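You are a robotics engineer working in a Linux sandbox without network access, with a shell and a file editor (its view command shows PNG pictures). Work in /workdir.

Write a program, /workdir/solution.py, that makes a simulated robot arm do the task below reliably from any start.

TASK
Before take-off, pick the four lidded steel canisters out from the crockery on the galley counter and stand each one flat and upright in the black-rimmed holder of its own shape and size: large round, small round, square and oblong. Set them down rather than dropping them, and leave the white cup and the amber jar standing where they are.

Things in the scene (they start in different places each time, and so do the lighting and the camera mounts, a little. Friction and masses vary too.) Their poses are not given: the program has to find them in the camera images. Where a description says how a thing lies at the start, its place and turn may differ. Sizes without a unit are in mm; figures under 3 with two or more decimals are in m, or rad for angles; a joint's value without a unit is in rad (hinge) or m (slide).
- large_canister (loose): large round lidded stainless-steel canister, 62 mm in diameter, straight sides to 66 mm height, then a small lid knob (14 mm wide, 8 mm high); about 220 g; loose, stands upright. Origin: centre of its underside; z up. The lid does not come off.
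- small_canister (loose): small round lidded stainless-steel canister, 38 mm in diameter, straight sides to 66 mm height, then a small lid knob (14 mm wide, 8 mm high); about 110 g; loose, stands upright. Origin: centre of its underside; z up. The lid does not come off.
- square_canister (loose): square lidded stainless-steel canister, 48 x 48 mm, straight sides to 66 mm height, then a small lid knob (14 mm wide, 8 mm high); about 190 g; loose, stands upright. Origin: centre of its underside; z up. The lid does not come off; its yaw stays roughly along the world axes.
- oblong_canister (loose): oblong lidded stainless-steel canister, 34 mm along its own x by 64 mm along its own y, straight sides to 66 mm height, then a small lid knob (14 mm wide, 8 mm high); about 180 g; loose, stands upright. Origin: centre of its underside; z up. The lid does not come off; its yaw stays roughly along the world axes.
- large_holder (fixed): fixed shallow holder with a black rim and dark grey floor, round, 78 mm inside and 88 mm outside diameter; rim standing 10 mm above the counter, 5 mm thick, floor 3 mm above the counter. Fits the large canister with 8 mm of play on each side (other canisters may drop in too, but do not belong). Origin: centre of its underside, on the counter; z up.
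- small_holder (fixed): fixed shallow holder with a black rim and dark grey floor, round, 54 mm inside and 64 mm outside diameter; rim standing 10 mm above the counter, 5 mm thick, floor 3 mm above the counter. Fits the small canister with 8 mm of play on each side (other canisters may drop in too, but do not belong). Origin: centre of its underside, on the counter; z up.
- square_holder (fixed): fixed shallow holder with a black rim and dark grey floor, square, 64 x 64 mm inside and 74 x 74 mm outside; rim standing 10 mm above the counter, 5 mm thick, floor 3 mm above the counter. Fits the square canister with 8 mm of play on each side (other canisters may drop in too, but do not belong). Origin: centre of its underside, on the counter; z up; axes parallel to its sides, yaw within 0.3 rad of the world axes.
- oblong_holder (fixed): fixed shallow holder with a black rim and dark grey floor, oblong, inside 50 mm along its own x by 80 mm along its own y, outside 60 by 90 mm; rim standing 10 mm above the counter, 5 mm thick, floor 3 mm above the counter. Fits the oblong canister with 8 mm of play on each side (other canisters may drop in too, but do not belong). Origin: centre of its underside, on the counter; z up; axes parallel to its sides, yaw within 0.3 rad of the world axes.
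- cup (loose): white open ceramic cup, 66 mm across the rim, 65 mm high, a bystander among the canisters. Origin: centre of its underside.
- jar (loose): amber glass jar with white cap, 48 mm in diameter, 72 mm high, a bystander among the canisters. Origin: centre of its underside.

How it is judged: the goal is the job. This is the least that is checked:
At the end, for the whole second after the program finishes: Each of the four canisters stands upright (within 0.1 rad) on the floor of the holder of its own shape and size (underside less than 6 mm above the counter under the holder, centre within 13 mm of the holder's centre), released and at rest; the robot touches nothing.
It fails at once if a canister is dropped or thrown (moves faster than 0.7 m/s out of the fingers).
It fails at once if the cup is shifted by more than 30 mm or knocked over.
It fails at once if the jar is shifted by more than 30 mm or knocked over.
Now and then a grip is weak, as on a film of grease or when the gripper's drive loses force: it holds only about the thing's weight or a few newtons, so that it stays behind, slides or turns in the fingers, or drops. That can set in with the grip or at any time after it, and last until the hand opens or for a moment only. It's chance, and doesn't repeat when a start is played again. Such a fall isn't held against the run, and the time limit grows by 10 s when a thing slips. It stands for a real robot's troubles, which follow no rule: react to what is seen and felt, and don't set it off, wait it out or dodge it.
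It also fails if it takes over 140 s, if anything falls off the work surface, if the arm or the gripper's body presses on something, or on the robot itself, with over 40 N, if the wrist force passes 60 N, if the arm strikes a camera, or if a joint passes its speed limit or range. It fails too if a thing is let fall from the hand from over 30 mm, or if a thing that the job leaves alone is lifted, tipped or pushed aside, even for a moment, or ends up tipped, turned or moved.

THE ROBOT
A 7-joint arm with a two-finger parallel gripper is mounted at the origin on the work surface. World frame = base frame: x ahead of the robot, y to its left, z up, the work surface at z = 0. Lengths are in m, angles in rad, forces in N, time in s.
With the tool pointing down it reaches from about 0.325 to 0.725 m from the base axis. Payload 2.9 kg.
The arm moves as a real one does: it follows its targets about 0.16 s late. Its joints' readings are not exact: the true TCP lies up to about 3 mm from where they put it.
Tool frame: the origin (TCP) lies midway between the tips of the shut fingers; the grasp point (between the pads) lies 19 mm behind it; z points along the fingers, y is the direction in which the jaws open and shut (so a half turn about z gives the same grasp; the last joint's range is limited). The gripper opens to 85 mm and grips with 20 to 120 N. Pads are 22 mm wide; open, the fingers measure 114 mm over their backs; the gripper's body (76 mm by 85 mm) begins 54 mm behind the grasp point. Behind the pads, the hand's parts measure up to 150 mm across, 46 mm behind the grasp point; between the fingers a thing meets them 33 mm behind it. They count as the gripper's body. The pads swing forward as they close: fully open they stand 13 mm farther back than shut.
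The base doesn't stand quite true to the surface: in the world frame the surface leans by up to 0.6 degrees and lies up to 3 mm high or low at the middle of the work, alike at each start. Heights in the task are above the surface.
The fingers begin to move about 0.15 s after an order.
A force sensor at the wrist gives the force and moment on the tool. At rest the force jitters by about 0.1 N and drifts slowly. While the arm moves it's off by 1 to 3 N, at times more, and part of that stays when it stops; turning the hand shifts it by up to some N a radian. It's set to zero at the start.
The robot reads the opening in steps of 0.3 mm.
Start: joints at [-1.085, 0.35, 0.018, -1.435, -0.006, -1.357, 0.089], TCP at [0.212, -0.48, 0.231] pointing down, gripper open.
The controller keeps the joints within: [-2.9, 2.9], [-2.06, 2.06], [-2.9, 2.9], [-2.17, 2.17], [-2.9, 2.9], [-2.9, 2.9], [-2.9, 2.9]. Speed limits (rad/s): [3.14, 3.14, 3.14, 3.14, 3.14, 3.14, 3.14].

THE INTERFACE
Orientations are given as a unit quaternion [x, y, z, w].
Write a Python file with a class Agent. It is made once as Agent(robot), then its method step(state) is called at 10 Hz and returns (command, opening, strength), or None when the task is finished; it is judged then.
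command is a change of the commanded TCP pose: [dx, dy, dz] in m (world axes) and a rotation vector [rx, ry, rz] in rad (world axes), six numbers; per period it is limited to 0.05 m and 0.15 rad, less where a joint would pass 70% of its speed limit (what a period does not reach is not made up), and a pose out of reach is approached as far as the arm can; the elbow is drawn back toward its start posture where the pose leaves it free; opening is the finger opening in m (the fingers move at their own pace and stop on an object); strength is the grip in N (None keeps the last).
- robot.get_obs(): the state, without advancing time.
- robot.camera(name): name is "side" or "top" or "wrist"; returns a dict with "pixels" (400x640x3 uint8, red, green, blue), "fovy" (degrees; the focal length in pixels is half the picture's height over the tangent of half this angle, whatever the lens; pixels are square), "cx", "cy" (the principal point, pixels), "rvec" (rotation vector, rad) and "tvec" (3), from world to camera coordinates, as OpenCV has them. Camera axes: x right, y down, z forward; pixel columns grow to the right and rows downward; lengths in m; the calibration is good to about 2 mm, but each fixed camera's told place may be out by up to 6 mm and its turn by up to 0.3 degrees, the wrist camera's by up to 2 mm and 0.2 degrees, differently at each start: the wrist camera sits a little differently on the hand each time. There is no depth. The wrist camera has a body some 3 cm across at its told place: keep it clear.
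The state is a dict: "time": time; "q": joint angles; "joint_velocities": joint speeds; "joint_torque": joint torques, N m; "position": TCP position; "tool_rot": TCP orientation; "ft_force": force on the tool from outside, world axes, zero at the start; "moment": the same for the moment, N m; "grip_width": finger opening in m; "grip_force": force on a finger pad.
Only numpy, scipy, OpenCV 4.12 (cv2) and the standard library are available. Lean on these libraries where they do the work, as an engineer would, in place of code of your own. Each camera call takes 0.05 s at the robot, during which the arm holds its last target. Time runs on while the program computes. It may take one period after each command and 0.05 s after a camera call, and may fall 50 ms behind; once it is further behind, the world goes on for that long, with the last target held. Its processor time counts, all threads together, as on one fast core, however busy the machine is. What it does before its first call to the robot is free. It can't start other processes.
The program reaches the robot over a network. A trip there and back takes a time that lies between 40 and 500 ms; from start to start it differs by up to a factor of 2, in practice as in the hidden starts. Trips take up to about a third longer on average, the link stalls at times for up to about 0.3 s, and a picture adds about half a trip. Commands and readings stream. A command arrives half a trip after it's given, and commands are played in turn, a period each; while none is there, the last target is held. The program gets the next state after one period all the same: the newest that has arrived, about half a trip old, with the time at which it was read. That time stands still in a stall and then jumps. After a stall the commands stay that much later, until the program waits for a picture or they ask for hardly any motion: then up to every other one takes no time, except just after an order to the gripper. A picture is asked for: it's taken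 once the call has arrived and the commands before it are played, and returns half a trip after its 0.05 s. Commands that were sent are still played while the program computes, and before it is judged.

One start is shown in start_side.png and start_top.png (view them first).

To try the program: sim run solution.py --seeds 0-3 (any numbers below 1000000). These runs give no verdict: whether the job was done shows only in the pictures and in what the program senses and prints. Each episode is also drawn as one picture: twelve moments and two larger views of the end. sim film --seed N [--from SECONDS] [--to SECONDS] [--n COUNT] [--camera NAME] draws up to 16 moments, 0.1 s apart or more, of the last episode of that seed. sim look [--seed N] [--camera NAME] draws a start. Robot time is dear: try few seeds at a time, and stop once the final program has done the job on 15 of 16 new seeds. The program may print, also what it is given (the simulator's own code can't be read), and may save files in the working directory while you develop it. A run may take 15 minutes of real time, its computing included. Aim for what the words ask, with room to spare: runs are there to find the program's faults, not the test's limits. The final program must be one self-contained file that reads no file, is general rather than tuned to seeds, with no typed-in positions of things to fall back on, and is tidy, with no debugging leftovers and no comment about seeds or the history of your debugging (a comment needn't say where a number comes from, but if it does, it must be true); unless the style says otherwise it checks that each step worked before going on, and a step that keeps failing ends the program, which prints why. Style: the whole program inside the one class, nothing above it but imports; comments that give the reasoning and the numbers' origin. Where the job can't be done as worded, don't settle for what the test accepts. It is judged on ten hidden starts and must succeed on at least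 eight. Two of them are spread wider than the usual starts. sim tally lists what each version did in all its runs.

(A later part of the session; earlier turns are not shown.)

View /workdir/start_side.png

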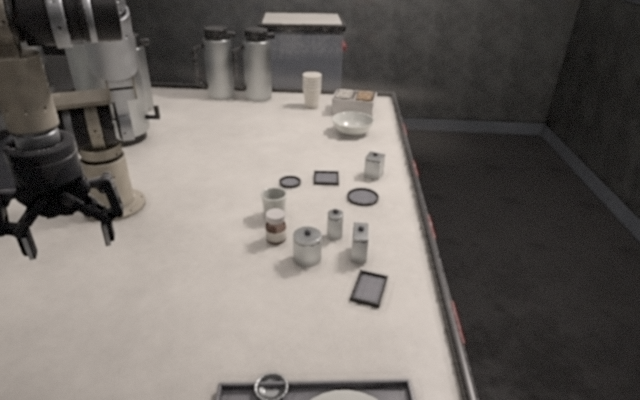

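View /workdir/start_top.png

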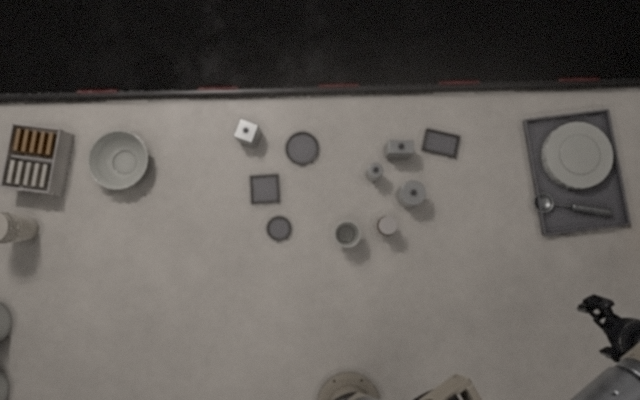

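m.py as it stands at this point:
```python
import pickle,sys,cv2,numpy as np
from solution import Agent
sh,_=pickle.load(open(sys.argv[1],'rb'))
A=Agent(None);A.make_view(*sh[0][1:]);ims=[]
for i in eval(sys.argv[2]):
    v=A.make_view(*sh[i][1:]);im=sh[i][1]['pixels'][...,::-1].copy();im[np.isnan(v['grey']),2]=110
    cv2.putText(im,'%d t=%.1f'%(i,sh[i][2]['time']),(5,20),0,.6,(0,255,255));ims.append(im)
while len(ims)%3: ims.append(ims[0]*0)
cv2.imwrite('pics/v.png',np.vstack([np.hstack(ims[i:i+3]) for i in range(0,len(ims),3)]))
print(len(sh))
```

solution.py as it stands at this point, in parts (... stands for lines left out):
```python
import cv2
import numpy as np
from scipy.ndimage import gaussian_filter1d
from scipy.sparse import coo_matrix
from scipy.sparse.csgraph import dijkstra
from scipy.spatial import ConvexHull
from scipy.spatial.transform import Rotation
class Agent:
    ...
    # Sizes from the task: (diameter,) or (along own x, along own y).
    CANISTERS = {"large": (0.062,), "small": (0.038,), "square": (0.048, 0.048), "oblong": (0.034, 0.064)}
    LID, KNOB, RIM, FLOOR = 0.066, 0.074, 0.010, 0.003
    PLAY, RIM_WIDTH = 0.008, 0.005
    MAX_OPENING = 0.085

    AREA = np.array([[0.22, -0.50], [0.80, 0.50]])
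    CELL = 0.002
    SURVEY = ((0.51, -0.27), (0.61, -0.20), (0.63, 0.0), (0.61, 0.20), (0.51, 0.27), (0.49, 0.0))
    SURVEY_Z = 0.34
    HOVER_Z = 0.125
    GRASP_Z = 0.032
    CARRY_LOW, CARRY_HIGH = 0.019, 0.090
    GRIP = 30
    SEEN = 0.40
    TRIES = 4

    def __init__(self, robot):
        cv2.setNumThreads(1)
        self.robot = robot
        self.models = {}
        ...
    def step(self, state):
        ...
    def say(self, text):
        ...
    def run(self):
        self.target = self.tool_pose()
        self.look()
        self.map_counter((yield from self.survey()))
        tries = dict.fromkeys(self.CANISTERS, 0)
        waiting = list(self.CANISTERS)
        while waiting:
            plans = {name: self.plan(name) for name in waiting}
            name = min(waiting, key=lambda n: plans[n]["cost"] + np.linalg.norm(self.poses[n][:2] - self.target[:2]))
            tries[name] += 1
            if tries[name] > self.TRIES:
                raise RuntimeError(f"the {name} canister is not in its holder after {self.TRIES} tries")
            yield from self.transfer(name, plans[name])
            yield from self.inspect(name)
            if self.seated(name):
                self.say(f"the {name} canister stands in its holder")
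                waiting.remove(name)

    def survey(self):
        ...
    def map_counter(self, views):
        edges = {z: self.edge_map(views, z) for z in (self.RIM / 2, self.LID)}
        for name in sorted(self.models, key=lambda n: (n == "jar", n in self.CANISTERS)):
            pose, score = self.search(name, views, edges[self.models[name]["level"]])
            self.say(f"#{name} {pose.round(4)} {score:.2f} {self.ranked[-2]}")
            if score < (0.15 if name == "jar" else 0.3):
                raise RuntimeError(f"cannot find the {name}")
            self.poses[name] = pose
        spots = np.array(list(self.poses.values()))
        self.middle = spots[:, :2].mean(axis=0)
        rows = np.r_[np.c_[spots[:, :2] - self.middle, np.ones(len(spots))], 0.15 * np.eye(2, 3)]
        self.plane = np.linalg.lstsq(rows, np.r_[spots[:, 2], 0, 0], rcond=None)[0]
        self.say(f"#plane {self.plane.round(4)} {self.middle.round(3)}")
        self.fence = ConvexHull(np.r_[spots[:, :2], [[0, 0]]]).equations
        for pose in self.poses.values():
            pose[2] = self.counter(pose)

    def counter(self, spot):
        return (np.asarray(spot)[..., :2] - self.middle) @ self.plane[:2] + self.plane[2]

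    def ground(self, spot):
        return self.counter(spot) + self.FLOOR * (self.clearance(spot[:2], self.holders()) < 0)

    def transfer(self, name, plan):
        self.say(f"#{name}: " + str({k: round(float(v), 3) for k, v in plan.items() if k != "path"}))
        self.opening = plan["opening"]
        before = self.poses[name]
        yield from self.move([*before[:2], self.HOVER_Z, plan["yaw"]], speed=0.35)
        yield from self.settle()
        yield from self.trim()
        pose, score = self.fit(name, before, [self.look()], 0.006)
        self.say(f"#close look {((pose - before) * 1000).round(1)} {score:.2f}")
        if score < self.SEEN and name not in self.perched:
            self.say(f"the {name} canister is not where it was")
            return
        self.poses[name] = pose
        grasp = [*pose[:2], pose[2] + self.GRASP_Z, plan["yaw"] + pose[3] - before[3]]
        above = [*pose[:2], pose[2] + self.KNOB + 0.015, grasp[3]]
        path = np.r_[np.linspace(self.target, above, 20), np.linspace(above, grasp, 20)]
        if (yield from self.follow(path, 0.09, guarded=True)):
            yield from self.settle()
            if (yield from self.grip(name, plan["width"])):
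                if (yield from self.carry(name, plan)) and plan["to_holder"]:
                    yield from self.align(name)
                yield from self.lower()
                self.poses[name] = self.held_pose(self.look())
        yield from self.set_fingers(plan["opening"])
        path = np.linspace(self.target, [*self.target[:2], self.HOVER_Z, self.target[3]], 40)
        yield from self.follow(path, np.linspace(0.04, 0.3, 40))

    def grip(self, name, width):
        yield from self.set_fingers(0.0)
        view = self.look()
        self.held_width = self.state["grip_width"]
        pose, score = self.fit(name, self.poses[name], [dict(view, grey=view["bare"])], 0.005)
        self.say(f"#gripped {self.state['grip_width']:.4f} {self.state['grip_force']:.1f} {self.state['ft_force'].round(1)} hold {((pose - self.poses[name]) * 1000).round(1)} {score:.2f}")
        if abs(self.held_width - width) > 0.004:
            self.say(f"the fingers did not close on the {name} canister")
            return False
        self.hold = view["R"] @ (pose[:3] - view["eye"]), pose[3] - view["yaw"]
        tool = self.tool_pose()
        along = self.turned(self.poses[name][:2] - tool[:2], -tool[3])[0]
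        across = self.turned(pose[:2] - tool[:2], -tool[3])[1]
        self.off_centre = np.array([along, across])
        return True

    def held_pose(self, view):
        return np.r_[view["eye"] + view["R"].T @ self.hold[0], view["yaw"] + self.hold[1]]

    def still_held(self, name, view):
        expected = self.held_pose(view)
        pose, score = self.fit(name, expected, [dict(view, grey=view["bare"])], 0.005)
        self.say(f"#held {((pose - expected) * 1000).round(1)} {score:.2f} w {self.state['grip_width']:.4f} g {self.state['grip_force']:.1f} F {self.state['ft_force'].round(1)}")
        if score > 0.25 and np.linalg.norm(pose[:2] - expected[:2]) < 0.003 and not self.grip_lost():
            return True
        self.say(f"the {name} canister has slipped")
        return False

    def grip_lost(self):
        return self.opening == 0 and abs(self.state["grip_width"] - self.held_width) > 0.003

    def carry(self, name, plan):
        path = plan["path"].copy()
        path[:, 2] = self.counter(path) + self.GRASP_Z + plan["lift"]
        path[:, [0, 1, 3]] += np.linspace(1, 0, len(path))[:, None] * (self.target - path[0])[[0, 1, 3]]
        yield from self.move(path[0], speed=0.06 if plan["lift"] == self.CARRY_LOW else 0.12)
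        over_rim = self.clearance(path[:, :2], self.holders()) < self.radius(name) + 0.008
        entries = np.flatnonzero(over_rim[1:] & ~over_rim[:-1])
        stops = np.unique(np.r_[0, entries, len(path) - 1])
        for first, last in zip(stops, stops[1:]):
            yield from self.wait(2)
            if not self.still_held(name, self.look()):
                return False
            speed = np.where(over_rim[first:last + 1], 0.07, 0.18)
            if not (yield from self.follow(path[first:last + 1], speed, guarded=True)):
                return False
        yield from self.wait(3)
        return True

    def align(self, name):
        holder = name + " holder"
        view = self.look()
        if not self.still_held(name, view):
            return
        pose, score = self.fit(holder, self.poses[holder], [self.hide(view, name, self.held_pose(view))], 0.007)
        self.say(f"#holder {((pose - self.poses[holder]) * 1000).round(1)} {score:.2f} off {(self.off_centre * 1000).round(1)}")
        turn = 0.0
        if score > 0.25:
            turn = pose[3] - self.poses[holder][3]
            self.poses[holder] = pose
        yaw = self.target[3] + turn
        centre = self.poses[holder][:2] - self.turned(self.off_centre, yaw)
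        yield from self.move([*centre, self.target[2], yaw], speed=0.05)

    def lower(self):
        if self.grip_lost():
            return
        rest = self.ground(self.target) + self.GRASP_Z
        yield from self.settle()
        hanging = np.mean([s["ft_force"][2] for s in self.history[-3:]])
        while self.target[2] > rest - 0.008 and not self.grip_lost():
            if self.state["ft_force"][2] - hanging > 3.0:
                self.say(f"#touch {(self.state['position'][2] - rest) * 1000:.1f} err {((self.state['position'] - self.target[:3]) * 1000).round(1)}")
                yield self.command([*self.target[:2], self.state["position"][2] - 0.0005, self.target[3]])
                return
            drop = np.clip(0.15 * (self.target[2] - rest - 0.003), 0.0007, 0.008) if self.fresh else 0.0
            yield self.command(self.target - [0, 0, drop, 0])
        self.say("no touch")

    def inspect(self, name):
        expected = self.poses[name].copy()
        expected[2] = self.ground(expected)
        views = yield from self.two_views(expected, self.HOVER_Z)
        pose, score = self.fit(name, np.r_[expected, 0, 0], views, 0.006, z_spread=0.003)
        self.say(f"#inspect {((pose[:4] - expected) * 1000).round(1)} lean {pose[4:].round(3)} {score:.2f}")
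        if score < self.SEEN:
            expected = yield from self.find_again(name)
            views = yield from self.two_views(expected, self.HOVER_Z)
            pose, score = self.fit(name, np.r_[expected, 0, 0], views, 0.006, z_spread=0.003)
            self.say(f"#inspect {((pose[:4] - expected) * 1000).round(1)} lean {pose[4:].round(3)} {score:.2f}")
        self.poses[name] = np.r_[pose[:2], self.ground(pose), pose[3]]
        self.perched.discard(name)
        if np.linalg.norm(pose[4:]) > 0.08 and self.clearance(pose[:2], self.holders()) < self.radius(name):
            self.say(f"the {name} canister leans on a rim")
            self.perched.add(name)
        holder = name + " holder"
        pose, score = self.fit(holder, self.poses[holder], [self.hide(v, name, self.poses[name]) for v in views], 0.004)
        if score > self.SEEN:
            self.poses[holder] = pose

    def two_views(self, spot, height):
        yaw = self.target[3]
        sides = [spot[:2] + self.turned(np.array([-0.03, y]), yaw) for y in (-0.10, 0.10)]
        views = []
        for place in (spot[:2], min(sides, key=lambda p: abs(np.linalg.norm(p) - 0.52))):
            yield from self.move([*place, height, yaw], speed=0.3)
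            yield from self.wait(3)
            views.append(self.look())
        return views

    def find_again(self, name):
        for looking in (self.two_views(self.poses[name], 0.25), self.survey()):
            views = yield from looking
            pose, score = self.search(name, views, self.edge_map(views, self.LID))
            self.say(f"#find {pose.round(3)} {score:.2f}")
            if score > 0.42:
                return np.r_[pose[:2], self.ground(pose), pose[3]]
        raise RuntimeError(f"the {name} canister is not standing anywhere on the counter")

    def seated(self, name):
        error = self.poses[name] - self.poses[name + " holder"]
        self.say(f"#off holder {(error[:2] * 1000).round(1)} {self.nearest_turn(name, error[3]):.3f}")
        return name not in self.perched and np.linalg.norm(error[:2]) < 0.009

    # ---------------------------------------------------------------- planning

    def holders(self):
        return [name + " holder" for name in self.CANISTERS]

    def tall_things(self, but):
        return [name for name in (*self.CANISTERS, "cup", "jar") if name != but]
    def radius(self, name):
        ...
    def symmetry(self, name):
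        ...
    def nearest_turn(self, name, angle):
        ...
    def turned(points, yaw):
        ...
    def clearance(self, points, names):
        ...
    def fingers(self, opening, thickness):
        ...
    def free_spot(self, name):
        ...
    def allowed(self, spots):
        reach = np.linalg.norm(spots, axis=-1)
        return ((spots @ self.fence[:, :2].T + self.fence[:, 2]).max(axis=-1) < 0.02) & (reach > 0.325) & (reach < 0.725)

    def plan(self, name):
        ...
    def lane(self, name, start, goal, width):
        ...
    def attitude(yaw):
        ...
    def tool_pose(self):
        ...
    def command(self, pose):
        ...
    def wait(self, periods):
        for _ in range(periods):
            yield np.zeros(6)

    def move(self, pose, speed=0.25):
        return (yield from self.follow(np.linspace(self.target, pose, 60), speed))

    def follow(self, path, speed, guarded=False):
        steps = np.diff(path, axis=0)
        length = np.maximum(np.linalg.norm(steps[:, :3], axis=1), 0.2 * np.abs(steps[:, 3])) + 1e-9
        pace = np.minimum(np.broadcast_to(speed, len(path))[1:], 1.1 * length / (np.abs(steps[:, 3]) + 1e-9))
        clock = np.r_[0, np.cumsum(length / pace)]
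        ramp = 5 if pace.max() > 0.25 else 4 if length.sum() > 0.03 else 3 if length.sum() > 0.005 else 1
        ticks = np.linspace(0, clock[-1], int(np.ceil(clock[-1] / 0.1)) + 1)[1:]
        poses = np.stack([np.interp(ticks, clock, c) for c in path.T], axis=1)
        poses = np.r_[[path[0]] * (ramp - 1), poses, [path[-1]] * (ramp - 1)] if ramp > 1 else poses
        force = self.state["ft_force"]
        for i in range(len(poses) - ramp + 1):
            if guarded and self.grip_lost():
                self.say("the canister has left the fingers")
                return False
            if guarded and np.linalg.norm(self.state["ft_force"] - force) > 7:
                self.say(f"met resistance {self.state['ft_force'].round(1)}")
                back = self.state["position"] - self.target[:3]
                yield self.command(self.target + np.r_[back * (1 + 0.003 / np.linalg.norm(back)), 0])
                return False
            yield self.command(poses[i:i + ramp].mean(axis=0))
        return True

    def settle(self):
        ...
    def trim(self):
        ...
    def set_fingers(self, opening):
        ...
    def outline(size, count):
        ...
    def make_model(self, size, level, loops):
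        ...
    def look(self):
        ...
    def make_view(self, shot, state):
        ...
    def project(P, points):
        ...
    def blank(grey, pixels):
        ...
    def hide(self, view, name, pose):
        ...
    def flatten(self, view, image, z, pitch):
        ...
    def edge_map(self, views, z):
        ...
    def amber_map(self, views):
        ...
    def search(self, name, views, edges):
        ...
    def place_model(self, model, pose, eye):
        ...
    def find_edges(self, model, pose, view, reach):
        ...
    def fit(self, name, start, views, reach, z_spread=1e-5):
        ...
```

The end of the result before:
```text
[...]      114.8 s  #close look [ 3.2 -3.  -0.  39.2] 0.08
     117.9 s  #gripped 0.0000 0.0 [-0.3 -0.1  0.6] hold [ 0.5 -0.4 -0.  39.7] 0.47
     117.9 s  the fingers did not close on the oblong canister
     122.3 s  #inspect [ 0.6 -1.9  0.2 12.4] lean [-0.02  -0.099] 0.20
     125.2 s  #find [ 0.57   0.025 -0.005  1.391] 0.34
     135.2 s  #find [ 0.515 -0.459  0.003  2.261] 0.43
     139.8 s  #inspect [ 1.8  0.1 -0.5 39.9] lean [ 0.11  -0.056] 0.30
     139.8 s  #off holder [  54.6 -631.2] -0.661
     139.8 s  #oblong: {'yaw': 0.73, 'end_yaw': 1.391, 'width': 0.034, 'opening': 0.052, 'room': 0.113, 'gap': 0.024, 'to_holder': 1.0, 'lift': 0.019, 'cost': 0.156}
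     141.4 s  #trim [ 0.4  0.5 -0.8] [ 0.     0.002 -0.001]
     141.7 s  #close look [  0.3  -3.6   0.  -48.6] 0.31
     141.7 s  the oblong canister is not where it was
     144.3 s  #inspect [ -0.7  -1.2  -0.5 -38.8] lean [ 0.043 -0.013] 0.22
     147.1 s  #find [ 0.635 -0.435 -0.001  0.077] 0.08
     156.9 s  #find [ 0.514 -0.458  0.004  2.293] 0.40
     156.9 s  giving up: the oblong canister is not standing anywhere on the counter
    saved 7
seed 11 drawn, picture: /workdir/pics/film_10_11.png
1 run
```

```bash
cd /workdir; python3 - <<'E'
import pickle,numpy as np
np.set_printoptions(precision=4,suppress=True,linewidth=200)
sh,log=pickle.load(open('data/p7.pkl','rb'))
print([(i,round(s[2]['time'],1)) for i,s in enumerate(sh)])
for s in log:
    if 17<s['time']<21.5 or 77.8<s['time']<81.5: print('%.2f'%s['time'],s['position'],s['ft_force'].round(1),s['moment'].round(2),'%.4f %.1f'%(s['grip_width'],s['grip_force']))
E
python3 m.py data/p7.pkl "[9,10,12,13,36,37,39,40,41,42,43,44]"; sim film --seed 11 --from 78.5 --to 81.5 --n 16 --camera wrist
```

View /workdir/pics/v.png

```text
[(0, 0.1), (1, 2.1), (2, 3.5), (3, 5.1), (4, 6.6), (5, 7.9), (6, 9.6), (7, 13.7), (8, 16.4), (9, 17.4), (10, 21.1), (11, 23.2), (12, 25.7), (13, 27.0), (14, 29.1), (15, 31.7), (16, 32.7), (17, 34.5), (18, 37.3), (19, 40.0), (20, 41.3), (21, 43.3), (22, 46.1), (23, 47.1), (24, 48.1), (25, 50.1), (26, 53.1), (27, 55.9), (28, 57.2), (29, 60.0), (30, 62.6), (31, 63.6), (32, 65.4), (33, 67.4), (34, 70.2), (35, 72.8), (36, 74.1), (37, 75.8), (38, 78.4), (39, 79.3), (40, 80.3), (41, 82.8), (42, 84.1), (43, 85.6), (44, 86.9), (45, 89.0), (46, 90.3), (47, 92.9), (48, 95.6), (49, 96.6), (50, 101.0), (51, 102.8), (52, 104.9), (53, 108.3), (54, 110.9), (55, 112.2), (56, 114.8), (57, 117.9), (58, 121.0), (59, 122.3), (60, 123.8), (61, 125.2), (62, 127.8), (63, 129.2), (64, 130.7), (65, 132.2), (66, 133.5), (67, 135.2), (68, 138.5), (69, 139.8), (70, 141.7), (71, 142.8), (72, 144.3), (73, 145.8),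 (74, 147.1), (75, 149.4), (76, 150.7), (77, 152.2), (78, 153.8), (79, 155.2), (80, 156.9)]
17.04 [0.4429 0.0634 0.0374] [-0.1 -0.3 -1.7] [ 0.04 -0.01  0.01] 0.0371 30.2
17.13 [0.4444 0.0637 0.0421] [ 0.2 -0.5 -1.3] [-0.01 -0.01  0.  ] 0.0371 30.3
17.23 [0.4453 0.064  0.0455] [-0.2 -0.4 -1.1] [-0.    0.01  0.  ] 0.0371 30.2
17.56 [0.4464 0.064  0.0482] [ 0.1 -0.3 -1.6] [0.01 0.01 0.01] 0.0371 30.2
17.66 [0.4466 0.0642 0.0486] [ 0.1 -0.3 -1.9] [-0.    0.01  0.01] 0.0371 30.2
17.73 [0.4469 0.0646 0.0497] [ 0.2 -0.5 -1.4] [ 0.01  0.01 -0.  ] 0.0371 30.2
17.84 [0.4432 0.0648 0.0502] [ 0.5 -0.3 -1.1] [ 0.01 -0.02 -0.01] 0.0371 30.3
17.96 [0.4321 0.0635 0.0497] [ 0.1  0.2 -0.9] [ 0.03 -0.01  0.  ] 0.0371 30.3
18.06 [0.4199 0.061  0.0497] [-0.4 -0.1 -1.6] [-0.    0.02  0.01] 0.0371 30.3
18.16 [0.4075 0.0547 0.0501] [-0.6 -0.9 -1.3] [-0.01 -0.    0.  ] 0.0371 30.3
18.25 [0.3967 0.0447 0.0504] [ 0.1  1.  -1.7] [0.05 0.03 0.01] 0.0371 30.3
18.35 [0.3864 0.0311 0.0504] [-0.3 -0.1 -1.3] [ 0.02  0.04 -0.  ] 0.0371 30.3
18.43 [0.3807 0.0184 0.0504] [-0.8 -0.5 -2. ] [ 0.01  0.05 -0.  ] 0.0371 30.3
18.54 [0.3764 0.0009 0.0503] [-0.4 -0.6 -0.7] [0.01 0.04 0.  ] 0.0371 30.3
18.75 [ 0.3755 -0.0336  0.0505] [-0.1 -0.1 -0.9] [-0.02 -0.    0.  ] 0.0371 30.3
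18.84 [ 0.3772 -0.0467  0.0508] [-0.9 -1.1 -0.2] [-0.07  0.08  0.  ] 0.0371 30.3
18.96 [ 0.3836 -0.0556  0.0505] [-0.9  0.2 -0.6] [-0.01  0.05 -0.01] 0.0371 30.3
19.06 [ 0.3903 -0.0704  0.0504] [ 0.2 -0.2 -1.4] [-0.01  0.01  0.  ] 0.0371 30.3
19.15 [ 0.3969 -0.0846  0.0503] [-0.4  1.  -0.8] [0.   0.01 0.01] 0.0371 30.3
19.26 [ 0.4047 -0.1018  0.0503] [-0.5 -0.2 -1.1] [ 0.01 -0.01 -0.02] 0.0371 30.3
19.36 [ 0.4112 -0.1187  0.0503] [-0.2 -0.4 -1.4] [ 0.02  0.02 -0.  ] 0.0371 30.3
19.45 [ 0.4168 -0.1346  0.0504] [-0.7 -0.2 -1.5] [-0.01  0.02  0.  ] 0.0371 30.3
19.56 [ 0.4241 -0.1527  0.0503] [-0.6 -0.5 -1. ] [-0.01  0.02  0.01] 0.0371 30.3
19.66 [ 0.4321 -0.1688  0.0502] [-0.1 -0.5 -1.1] [-0.01  0.   -0.01] 0.0371 30.3
19.76 [ 0.4425 -0.1822  0.0501] [ 0.1 -0.2 -1.6] [ 0.01  0.02 -0.01] 0.0374 15.8
19.84 [ 0.4534 -0.191   0.0499] [-0.4 -0.6 -1.9] [-0.02  0.04 -0.  ] 0.0371 34.4
19.96 [ 0.4699 -0.2022  0.0497] [-0.8 -0.6 -1.6] [-0.02  0.02  0.  ] 0.0371 34.4
20.03 [ 0.4814 -0.2083  0.0496] [-0.4 -0.4 -1.7] [-0.04  0.   -0.  ] 0.0371 34.4
20.14 [ 0.4988 -0.2152  0.0494] [ 0.1 -0.1 -1.4] [-0.03  0.03  0.  ] 0.0371 34.4
20.25 [ 0.517  -0.2197  0.0492] [-0.1  0.1 -0.1] [-0.  0.  0.] 0.0371 34.4
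20.34 [ 0.5327 -0.222   0.0491] [-0.4 -0.4 -1. ] [-0.02  0.   -0.  ] 0.0371 34.4
20.46 [ 0.5532 -0.2232  0.0489] [-0.  -0.2 -1.4] [ 0.01  0.01 -0.  ] 0.0371 34.4
20.55 [ 0.5694 -0.2234  0.0487] [-0.3 -0.2 -1.2] [-0.02  0.01 -0.01] 0.0371 34.4
20.66 [ 0.5878 -0.2227  0.0485] [ 0.2 -0.4 -1.3] [ 0.   -0.02 -0.  ] 0.0371 34.4
20.76 [ 0.6024 -0.2218  0.0482] [ 0.1 -0.2 -1.6] [ 0.   -0.03  0.  ] 0.0371 34.4
20.84 [ 0.6121 -0.2211  0.0481] [ 0.4 -0.5 -0.9] [-0.   -0.06  0.01] 0.0371 34.4
21.25 [ 0.6244 -0.2179  0.046 ] [ 0.1  0.3 -1. ] [ 0.    0.01 -0.  ] 0.0371 34.4
21.35 [ 0.6247 -0.2176  0.0458] [ 0.  -0.  -1.1] [-0.    0.01  0.01] 0.0371 34.4
21.43 [ 0.6248 -0.2174  0.0457] [-0.  -0.  -0.9] [-0.   -0.01 -0.01] 0.0371 34.4
77.85 [0.4624 0.1714 0.0326] [-0.5 -0.1  0.4] [ 0.01 -0.    0.01] 0.0520 0.0
77.95 [0.4624 0.1712 0.0326] [-0.2  0.1  0.2] [ 0.01  0.01 -0.  ] 0.0484 0.0
78.06 [0.4623 0.171  0.0328] [-6.6 -2.   1.7] [-0.24  0.73  0.  ] 0.0336 30.2
78.15 [0.4631 0.1713 0.0328] [0.2 0.4 6.2] [0.01 0.16 0.  ] 0.0336 31.2
78.47 [0.4629 0.1711 0.0325] [-0.  0.  1.] [ 0.03 -0.02  0.01] 0.0339 7.5
78.57 [0.463  0.1711 0.0325] [-0.1  0.1  0.8] [ 0.02 -0.01  0.  ] 0.0339 7.5
78.66 [0.4624 0.1708 0.0325] [ 0.   0.2 -0.1] [ 0.05 -0.03 -0.01] 0.0339 7.4
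78.76 [0.4603 0.1698 0.0325] [ 0.3 -0.2 -1. ] [ 0.02 -0.05  0.02] 0.0339 7.3
78.86 [0.459  0.1692 0.0358] [-0.5  0.4 -0.3] [0.02 0.06 0.  ] 0.0339 6.6
78.97 [0.4595 0.1695 0.0415] [-0.8  0.5 -0. ] [0.  0.1 0. ] 0.0339 5.4
79.07 [0.4608 0.1702 0.0453] [-0.6  0.2 -0.2] [ 0.01  0.09 -0.01] 0.0339 7.0
79.38 [0.4621 0.1707 0.0483] [-0.6  0.1 -0.3] [0.02 0.09 0.  ] 0.0339 7.5
79.47 [0.4621 0.1708 0.0486] [-0.6 -0.3 -0.4] [-0.03  0.09  0.  ] 0.0339 7.5
79.58 [0.4622 0.1715 0.0495] [-0.6 -0.2 -0.3] [-0.03  0.08  0.  ] 0.0339 7.5
79.67 [0.4618 0.1724 0.0506] [ 0.6 -0.2  0.2] [-0.   -0.03 -0.  ] 0.0339 7.6
79.77 [0.4589 0.1723 0.0505] [0.8 0.2 1.1] [ 0.01 -0.1  -0.  ] 0.0339 7.7
79.86 [0.4539 0.1721 0.05  ] [ 1.  -0.8  0.7] [-0.13 -0.31  0.01] 0.0339 8.1
79.97 [0.4482 0.1739 0.0505] [ 3.6 -1.4  1.9] [-0.21 -0.85  0.11] 0.0353 8.7
80.08 [0.4405 0.1767 0.0503] [ 3.6 -1.   3.7] [-0.16 -0.81  0.07] 0.0386 7.3
80.38 [0.4321 0.1767 0.0533] [17.6 -2.6  2.9] [-0.75 -4.24  0.31] 0.0392 34.5
80.49 [0.4318 0.1767 0.0538] [17.6 -2.9  2.9] [-0.81 -4.23  0.33] 0.0392 34.6
80.59 [0.4252 0.1769 0.0517] [ 0.3 -2.7  2.9] [-0.21 -0.31  0.03] 0.0451 1.9
80.68 [0.4173 0.1834 0.0496] [-2.2  0.8  0.7] [ 0.04  0.14 -0.  ] 0.0520 0.0
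80.79 [0.4175 0.1835 0.0496] [ 0.4 -0.3  0.9] [-0.03 -0.04 -0.  ] 0.0520 0.0
80.86 [0.4182 0.1816 0.0495] [-0.4 -0.4  0.3] [-0.01 -0.01  0.  ] 0.0520 0.0
81.09 [0.4167 0.1829 0.0496] [-0.3  0.1  0.1] [-0.    0.01  0.01] 0.0520 0.0
81.19 [0.4156 0.1831 0.0502] [-1.   0.   0.1] [0.02 0.06 0.01] 0.0520 0.0
81.28 [0.417  0.1821 0.0535] [ 0.3 -0.2  0.3] [-0.01 -0.   -0.01] 0.0520 0.0
81.38 [0.4183 0.1814 0.0605] [-0.3  0.3  0.5] [-0.01  0.    0.01] 0.0520 0.0
81.48 [0.4191 0.181  0.07  ] [-0.5  0.5 -0. ] [-0.02  0.01 -0.  ] 0.0520 0.0
81
picture: /workdir/pics/part_0_11.png
```

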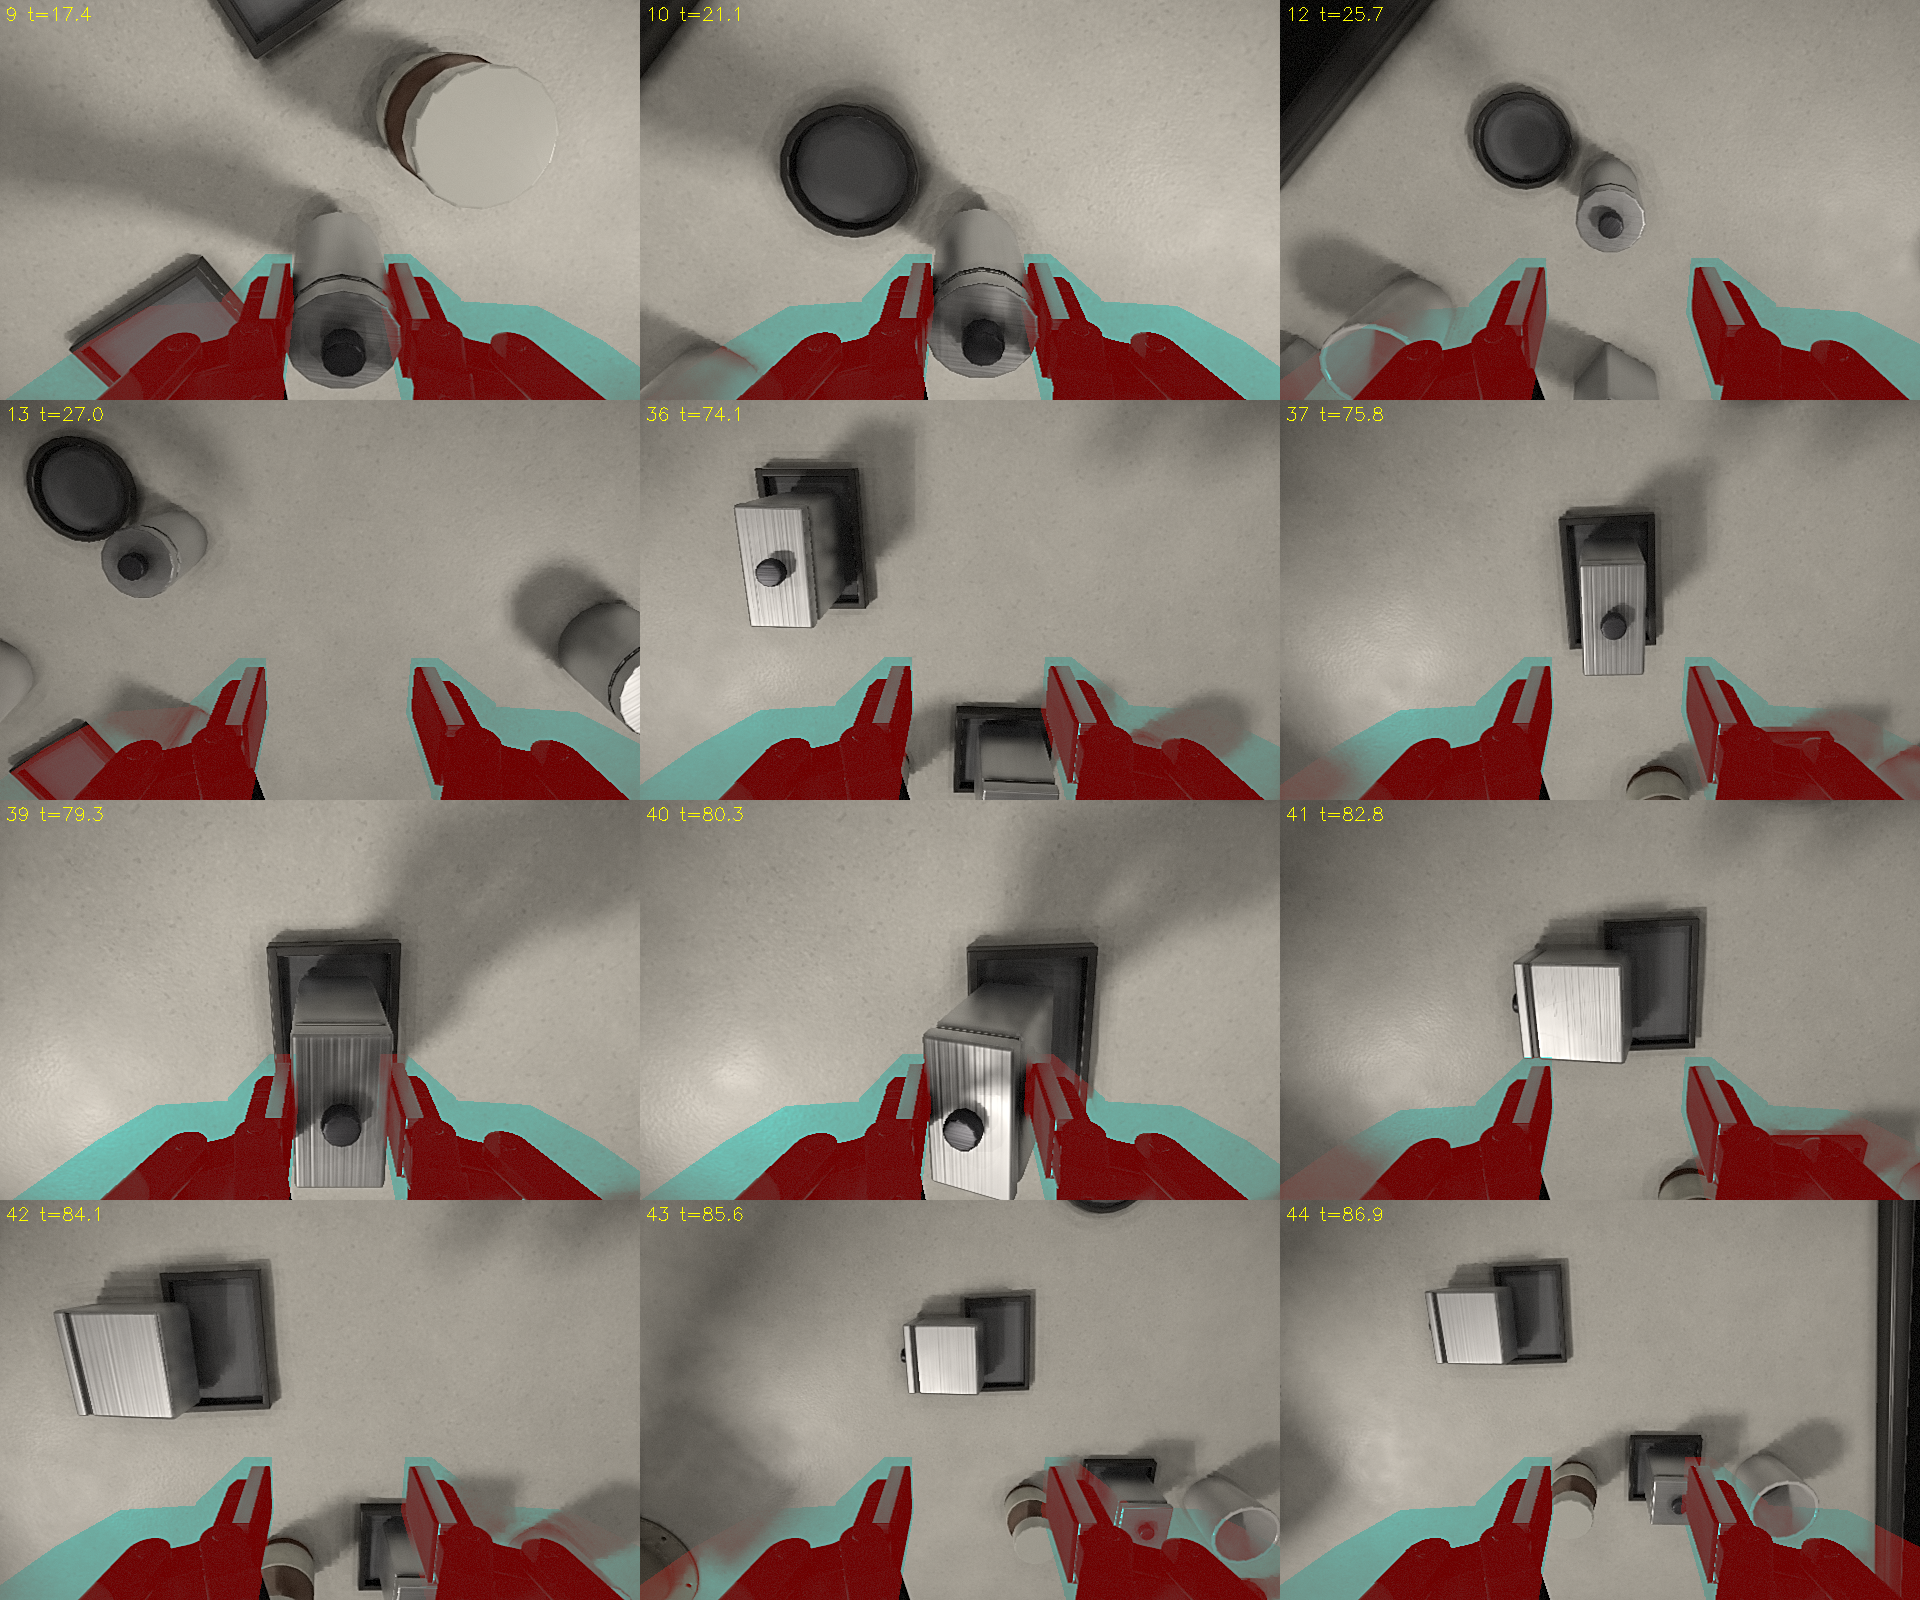

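```bash
cd /workdir; python3 - <<'E'
s=open('solution.py').read()
def cut(a,b,new):
    global s
    i=s.index(a); j=s.index(b,i) if b else len(s); s=s[:i]+new+s[j:]
cut('            yield from self.transfer(name, plans[name])','                self.say(f"the {name} canister stands','''            placed = yield from self.transfer(name, plans[name])
            if (yield from self.inspect(name, placed)):
''')
cut('        self.middle = spots','        self.fence','''        self.level = np.median(spots[:, 2] - spots[:, :2] @ self.LEAN)
        self.say(f"#level {self.level:.4f}")
''')
s=s.replace("(np.asarray(spot)[..., :2] - self.middle) @ self.plane[:2] + self.plane[2]","spot[..., :2] @ self.LEAN + self.level")
s=s.replace("    CELL = 0.002\n","    CELL = 0.002\n    LEAN = np.array([-0.007, -0.004])\n").replace("0.019, 0.090","0.020, 0.092").replace("SEEN = 0.40","SEEN = 0.45")
cut("    def transfer(","    def two_views",'''    def transfer(self, name, plan):
        self.say(f"#{name}: " + str({k: round(float(v), 3) for k, v in plan.items() if k != "path"}))
        self.opening = plan["opening"]
        before = self.poses[name]
        yield from self.move([*before[:2], self.HOVER_Z, plan["yaw"]], speed=0.35)
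        yield from self.settle()
        yield from self.trim()
        pose, score = self.fit(name, before, [self.look()], 0.006)
        self.say(f"#close look {pose.round(3)} {((pose - before) * 1000).round(1)} {score:.2f}")
        if score < (0.3 if name in self.perched else self.SEEN):
            self.say(f"the {name} canister is not where it was")
            return False
        self.poses[name] = pose
        grasp = [*pose[:2], pose[2] + self.GRASP_Z, plan["yaw"] + pose[3] - before[3]]
        above = [*pose[:2], pose[2] + self.KNOB + 0.015, grasp[3]]
        path = np.r_[np.linspace(self.target, above, 20), np.linspace(above, grasp, 20)]
        placed = False
        if (yield from self.follow(path, 0.09, watch=True)):
            yield from self.settle()
            if (yield from self.grip(name, plan["width"])):
                placed = (yield from self.carry(name, plan)) and plan["to_holder"] and (yield from self.align(name))
                placed &= yield from self.lower()
                self.poses[name] = np.r_[self.target[:3], pose[3] + self.target[3] - grasp[3]]
        yield from self.set_fingers(plan["opening"])
        path = np.linspace(self.target, [*self.target[:2], self.HOVER_Z, self.target[3]], 40)
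        yield from self.follow(path, np.linspace(0.2, 0.55, 40) ** 2 + 0.02)
        return placed

    def grip(self, name, width):
        yield from self.set_fingers(0.0)
        view = self.look()
        self.held_width = self.state["grip_width"]
        pose, score = self.fit(name, self.poses[name], [dict(view, grey=view["bare"])], 0.005)
        self.say(f"#gripped {self.state['grip_width']:.4f} {self.state['grip_force']:.1f} {self.state['ft_force'].round(1)} hold {((pose - self.poses[name]) * 1000).round(1)} {score:.2f}")
        if abs(self.held_width - width) > 0.004 or self.grip_weak():
            self.say(f"no firm grip on the {name} canister")
            return False
        self.hold = view["R"] @ (pose[:3] - view["eye"]), pose[3] - view["yaw"]
        self.slid = 0.0
        tool = self.tool_pose()
        along = self.turned(self.poses[name][:2] - tool[:2], -tool[3])[0]
        across = self.turned(pose[:2] - tool[:2], -tool[3])[1]
        self.off_centre = np.array([along, across])
        return True

    def held_pose(self, view):
        return np.r_[view["eye"] + view["R"].T @ self.hold[0], view["yaw"] + self.hold[1]]

    def still_held(self, name, view, allowance):
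        expected = self.held_pose(view)
        fits = [self.fit(name, expected - [0, 0, drop, 0], [dict(view, grey=view["bare"])], 0.003)
                for drop in np.arange(0, 0.025, 0.004)]
        pose, score = max(fits, key=lambda fit: fit[1])
        rays = [p[:3] + [0, 0, self.LID] - view["eye"] for p in (expected, pose)]
        steepness = [-ray[2] / np.linalg.norm(ray[:2]) for ray in rays]
        self.slid = (steepness[1] - steepness[0]) * np.linalg.norm(rays[0][:2])
        self.say(f"#held slid {self.slid * 1000:.1f} {[round(float(f[1]), 2) for f in fits]} w {self.state['grip_width']:.4f} g {self.state['grip_force']:.1f} F {self.state['ft_force'].round(1)}")
        if score > 0.35 and abs(self.slid) < allowance and not self.grip_lost():
            return True
        self.say(f"the {name} canister has slipped")
        return False

    def grip_lost(self):
        return self.state["grip_width"] < self.held_width - 0.004

    def grip_weak(self):
        return self.state["grip_force"] < 0.6 * self.GRIP

    def carry(self, name, plan):
        path = plan["path"].copy()
        path[:, 2] = self.counter(path) + self.GRASP_Z + plan["lift"]
        path[:, [0, 1, 3]] += np.linspace(1, 0, len(path))[:, None] * (self.target - path[0])[[0, 1, 3]]
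        if self.target[2] > self.counter(self.target) + self.GRASP_Z + 0.001:
            path[:, 2] += self.FLOOR
        if not (yield from self.follow(np.linspace(self.target, path[0], 20), 0.06 if plan["lift"] == self.CARRY_LOW else 0.12, holding=name)):
            return False
        near_rim = self.clearance(path[:, :2], self.holders()) < self.radius(name) + 0.010
        entries = np.flatnonzero(near_rim[1:] & ~near_rim[:-1])
        stops = np.unique(np.r_[0, entries, len(path) - 1])
        for first, last in zip(stops, stops[1:]):
            yield from self.wait(2)
            if not self.still_held(name, self.look(), 0.004):
                return False
            speed = 0.07 if near_rim[last] else np.where(near_rim[first:last + 1], 0.07, 0.16)
            if not (yield from self.follow(path[first:last + 1], speed, watch=True, holding=name)):
                return False
        yield from self.wait(3)
        return True

    def align(self, name):
        holder = name + " holder"
        view = self.look()
        if not self.still_held(name, view, 0.007):
            return False
        pose, score = self.fit(holder, self.poses[holder], [self.hide(view, name, self.held_pose(view))], 0.007)
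        self.say(f"#holder {pose.round(3)} {((pose - self.poses[holder]) * 1000).round(1)} {score:.2f} off {(self.off_centre * 1000).round(1)}")
        turn = 0.0
        if score > 0.25:
            turn = pose[3] - self.poses[holder][3]
            self.poses[holder] = pose
        yaw = self.target[3] + turn
        centre = self.poses[holder][:2] - self.turned(self.off_centre, yaw)
        yield from self.move([*centre, self.target[2], yaw], speed=0.05)
        return True

    def lower(self):
        if self.grip_lost():
            return False
        rest = self.ground(self.target) + self.GRASP_Z
        yield from self.settle()
        hanging = np.mean([s["ft_force"][2] for s in self.history[-3:]])
        while self.target[2] > rest - 0.008:
            if self.grip_lost():
                return False
            if self.state["ft_force"][2] - hanging > 3.0:
                height = self.state["position"][2]
                self.say(f"#touch {(height - rest) * 1000:.1f} err {((self.state['position'] - self.target[:3]) * 1000).round(1)}")
                yield self.command([*self.target[:2], height - 0.0005, self.target[3]])
                return height - rest - max(self.slid, 0) < 0.006
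            drop = np.clip(0.15 * (self.target[2] - rest - self.slid - 0.003), 0.0007, 0.008) if self.fresh else 0.0
            yield self.command(self.target - [0, 0, drop, 0])
        self.say("#no touch")
        return True

    def inspect(self, name, placed):
        holder = name + " holder"
        expected = np.r_[self.poses[name][:2], self.ground(self.poses[name]), self.poses[name][3]]
        yield from self.wait(2)
        view = self.look()
        pose, score = self.fit(name, expected, [view], 0.006)
        self.say(f"#inspect {((pose - expected) * 1000).round(1)} {score:.2f}")
        if score < self.SEEN + 0.05:
            pose = yield from self.find_again(name)
        elif placed:
            tray, score = self.fit(holder, self.poses[holder], [self.hide(view, name, pose)], 0.004)
            error = pose - (tray if score > 0.3 else self.poses[holder])
            self.say(f"#off holder {(error[:2] * 1000).round(1)} {self.nearest_turn(name, error[3]):.3f} {score:.2f}")
            if np.linalg.norm(error[:2]) < 0.007:
                self.poses[name] = pose
                return True
        self.poses[name] = pose
        self.perched.discard(name)
        if self.clearance(pose[:2], self.holders()) < self.radius(name):
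            self.say(f"the {name} canister may rest on a rim")
            self.perched.add(name)
        return False

''')
cut("    def find_again","    # ---------------------------------------------------------------- planning",'''    def find_again(self, name):
        for looking in (self.two_views(self.poses[name], 0.22), self.survey()):
            views = yield from looking
            pose, score = self.search(name, views, self.edge_map(views, self.LID))
            self.say(f"#find {pose.round(3)} {score:.2f}")
            pose, score = self.fit(name, np.r_[pose, 0, 0], views, 0.004, z_spread=0.005)
            self.say(f"#find {pose.round(3)} {score:.2f}")
            if score > 0.5:
                return pose[:4]
        raise RuntimeError(f"the {name} canister is not standing anywhere on the counter")

''')
s=s.replace("speed, guarded=False):","speed, watch=False, holding=None):")
cut('            if guarded and self.grip_lost()','            yield self.command(poses[i','''            here = self.state["position"]
            blocked = watch and np.linalg.norm(self.state["ft_force"] - force) > 7
            if holding:
                if self.grip_lost():
                    self.say(f"the {holding} canister has left the fingers")
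                    return False
                blocked |= self.state["grip_width"] > self.held_width + 0.001
                over_rim = self.clearance(here[:2], self.holders()) < self.models[holding]["size"].min() / 2 - 0.003
                if self.grip_weak() and not blocked and not (watch and over_rim):
                    self.say(f"the grip on the {holding} canister has weakened")
                    if self.clearance(self.target[:2], self.holders()) < self.radius(holding):
                        yield self.command(np.r_[here, self.target[3]])
                    return False
            if blocked:
                self.say(f"met resistance {self.state['ft_force'].round(1)}")
                yield from self.move(np.r_[self.history[-3]["position"], self.target[3]], speed=0.2)
                return False
''')
open('solution.py','w').write(s)
E
python3 - <<'E'
import pickle,numpy as np,sys
sys.path.insert(0,'/workdir')
from solution import Agent
sh,log=pickle.load(open('/workdir/data/p7.pkl','rb'))
A=Agent(None);A.make_view(*sh[0][1:])
for n,i,js,p in(('small',8,(9,10),[.4463,.0648,-.003,0]),('oblong',38,(39,40),[.463,.172,0,-.2]),('oblong',30,(31,32,33),[.6894,.073,-.0055,3.12]),('large',48,(49,50,51,52),[.3707,-.3762,-.003,0])):
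    view=A.make_view(*sh[i][1:]);pose,sc=A.fit(n,np.array(p),[dict(view,grey=view['bare'])],.005);print(n,sc)
    A.hold=view["R"] @ (pose[:3] - view["eye"]), pose[3] - view["yaw"];A.held_width=0
    for j in js: A.state=sh[j][2];A.still_held(n,A.make_view(*sh[j][1:]),.004)
E
```

```text
small 0.5620718174711684
  17.4 s  #held slid 9.3 [0.54, 0.58, 0.55, 0.59, 0.49, 0.48, 0.45] w 0.0371 g 30.2 F [-0.2 -0.5 -1.5]
  17.4 s  the small canister has slipped
  21.1 s  #held slid 4.2 [0.36, 0.62, 0.66, 0.57, 0.5, 0.49, 0.43] w 0.0371 g 34.4 F [-0.1  0.2 -0.9]
  21.1 s  the small canister has slipped
oblong 0.5838226709691119
  79.3 s  #held slid 12.1 [0.43, 0.55, 0.59, 0.64, 0.56, 0.5, 0.51] w 0.0339 g 7.5 F [-0.5 -0.1 -0.6]
  79.3 s  the oblong canister has slipped
  80.3 s  #held slid 6.4 [0.29, 0.34, 0.44, 0.41, 0.34, 0.42, 0.4] w 0.0392 g 32.6 F [14.2 -1.5  2.4]
  80.3 s  the oblong canister has slipped
oblong 0.5912550033089021
  63.6 s  #held slid 1.7 [0.58, 0.59, 0.56, 0.53, 0.39, 0.36, 0.38] w 0.0339 g 31.8 F [-0.3  0.3 -1.8]
  65.4 s  #held slid 3.3 [0.59, 0.6, 0.61, 0.53, 0.41, 0.35, 0.38] w 0.0339 g 31.8 F [-0.1 -0.2 -1.4]
  67.4 s  #held slid 1.4 [0.53, 0.66, 0.65, 0.55, 0.49, 0.49, 0.35] w 0.0339 g 31.8 F [-0.2  0.2 -1.5]
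large 0.4803325122916819
  96.6 s  #held slid -1.8 [0.66, 0.53, 0.49, 0.54, 0.39, 0.4, 0.34] w 0.0612 g 34.5 F [-0.4 -0.1 -1.7]
 101.0 s  #held slid 4.4 [0.5, 0.52, 0.43, 0.49, 0.45, 0.48, 0.38] w 0.0612 g 34.5 F [-0.4 -0.4 -1.4]
 101.0 s  the large canister has slipped
 102.8 s  #held slid 0.9 [0.52, 0.49, 0.46, 0.45, 0.43, 0.47, 0.4] w 0.0612 g 34.5 F [-0.2 -0.1 -1.4]
 104.9 s  #held slid 4.8 [0.49, 0.5, 0.46, 0.49, 0.47, 0.43, 0.47] w 0.0612 g 34.5 F [-0.1 -0.  -1.2]
 104.9 s  the large canister has slipped
```

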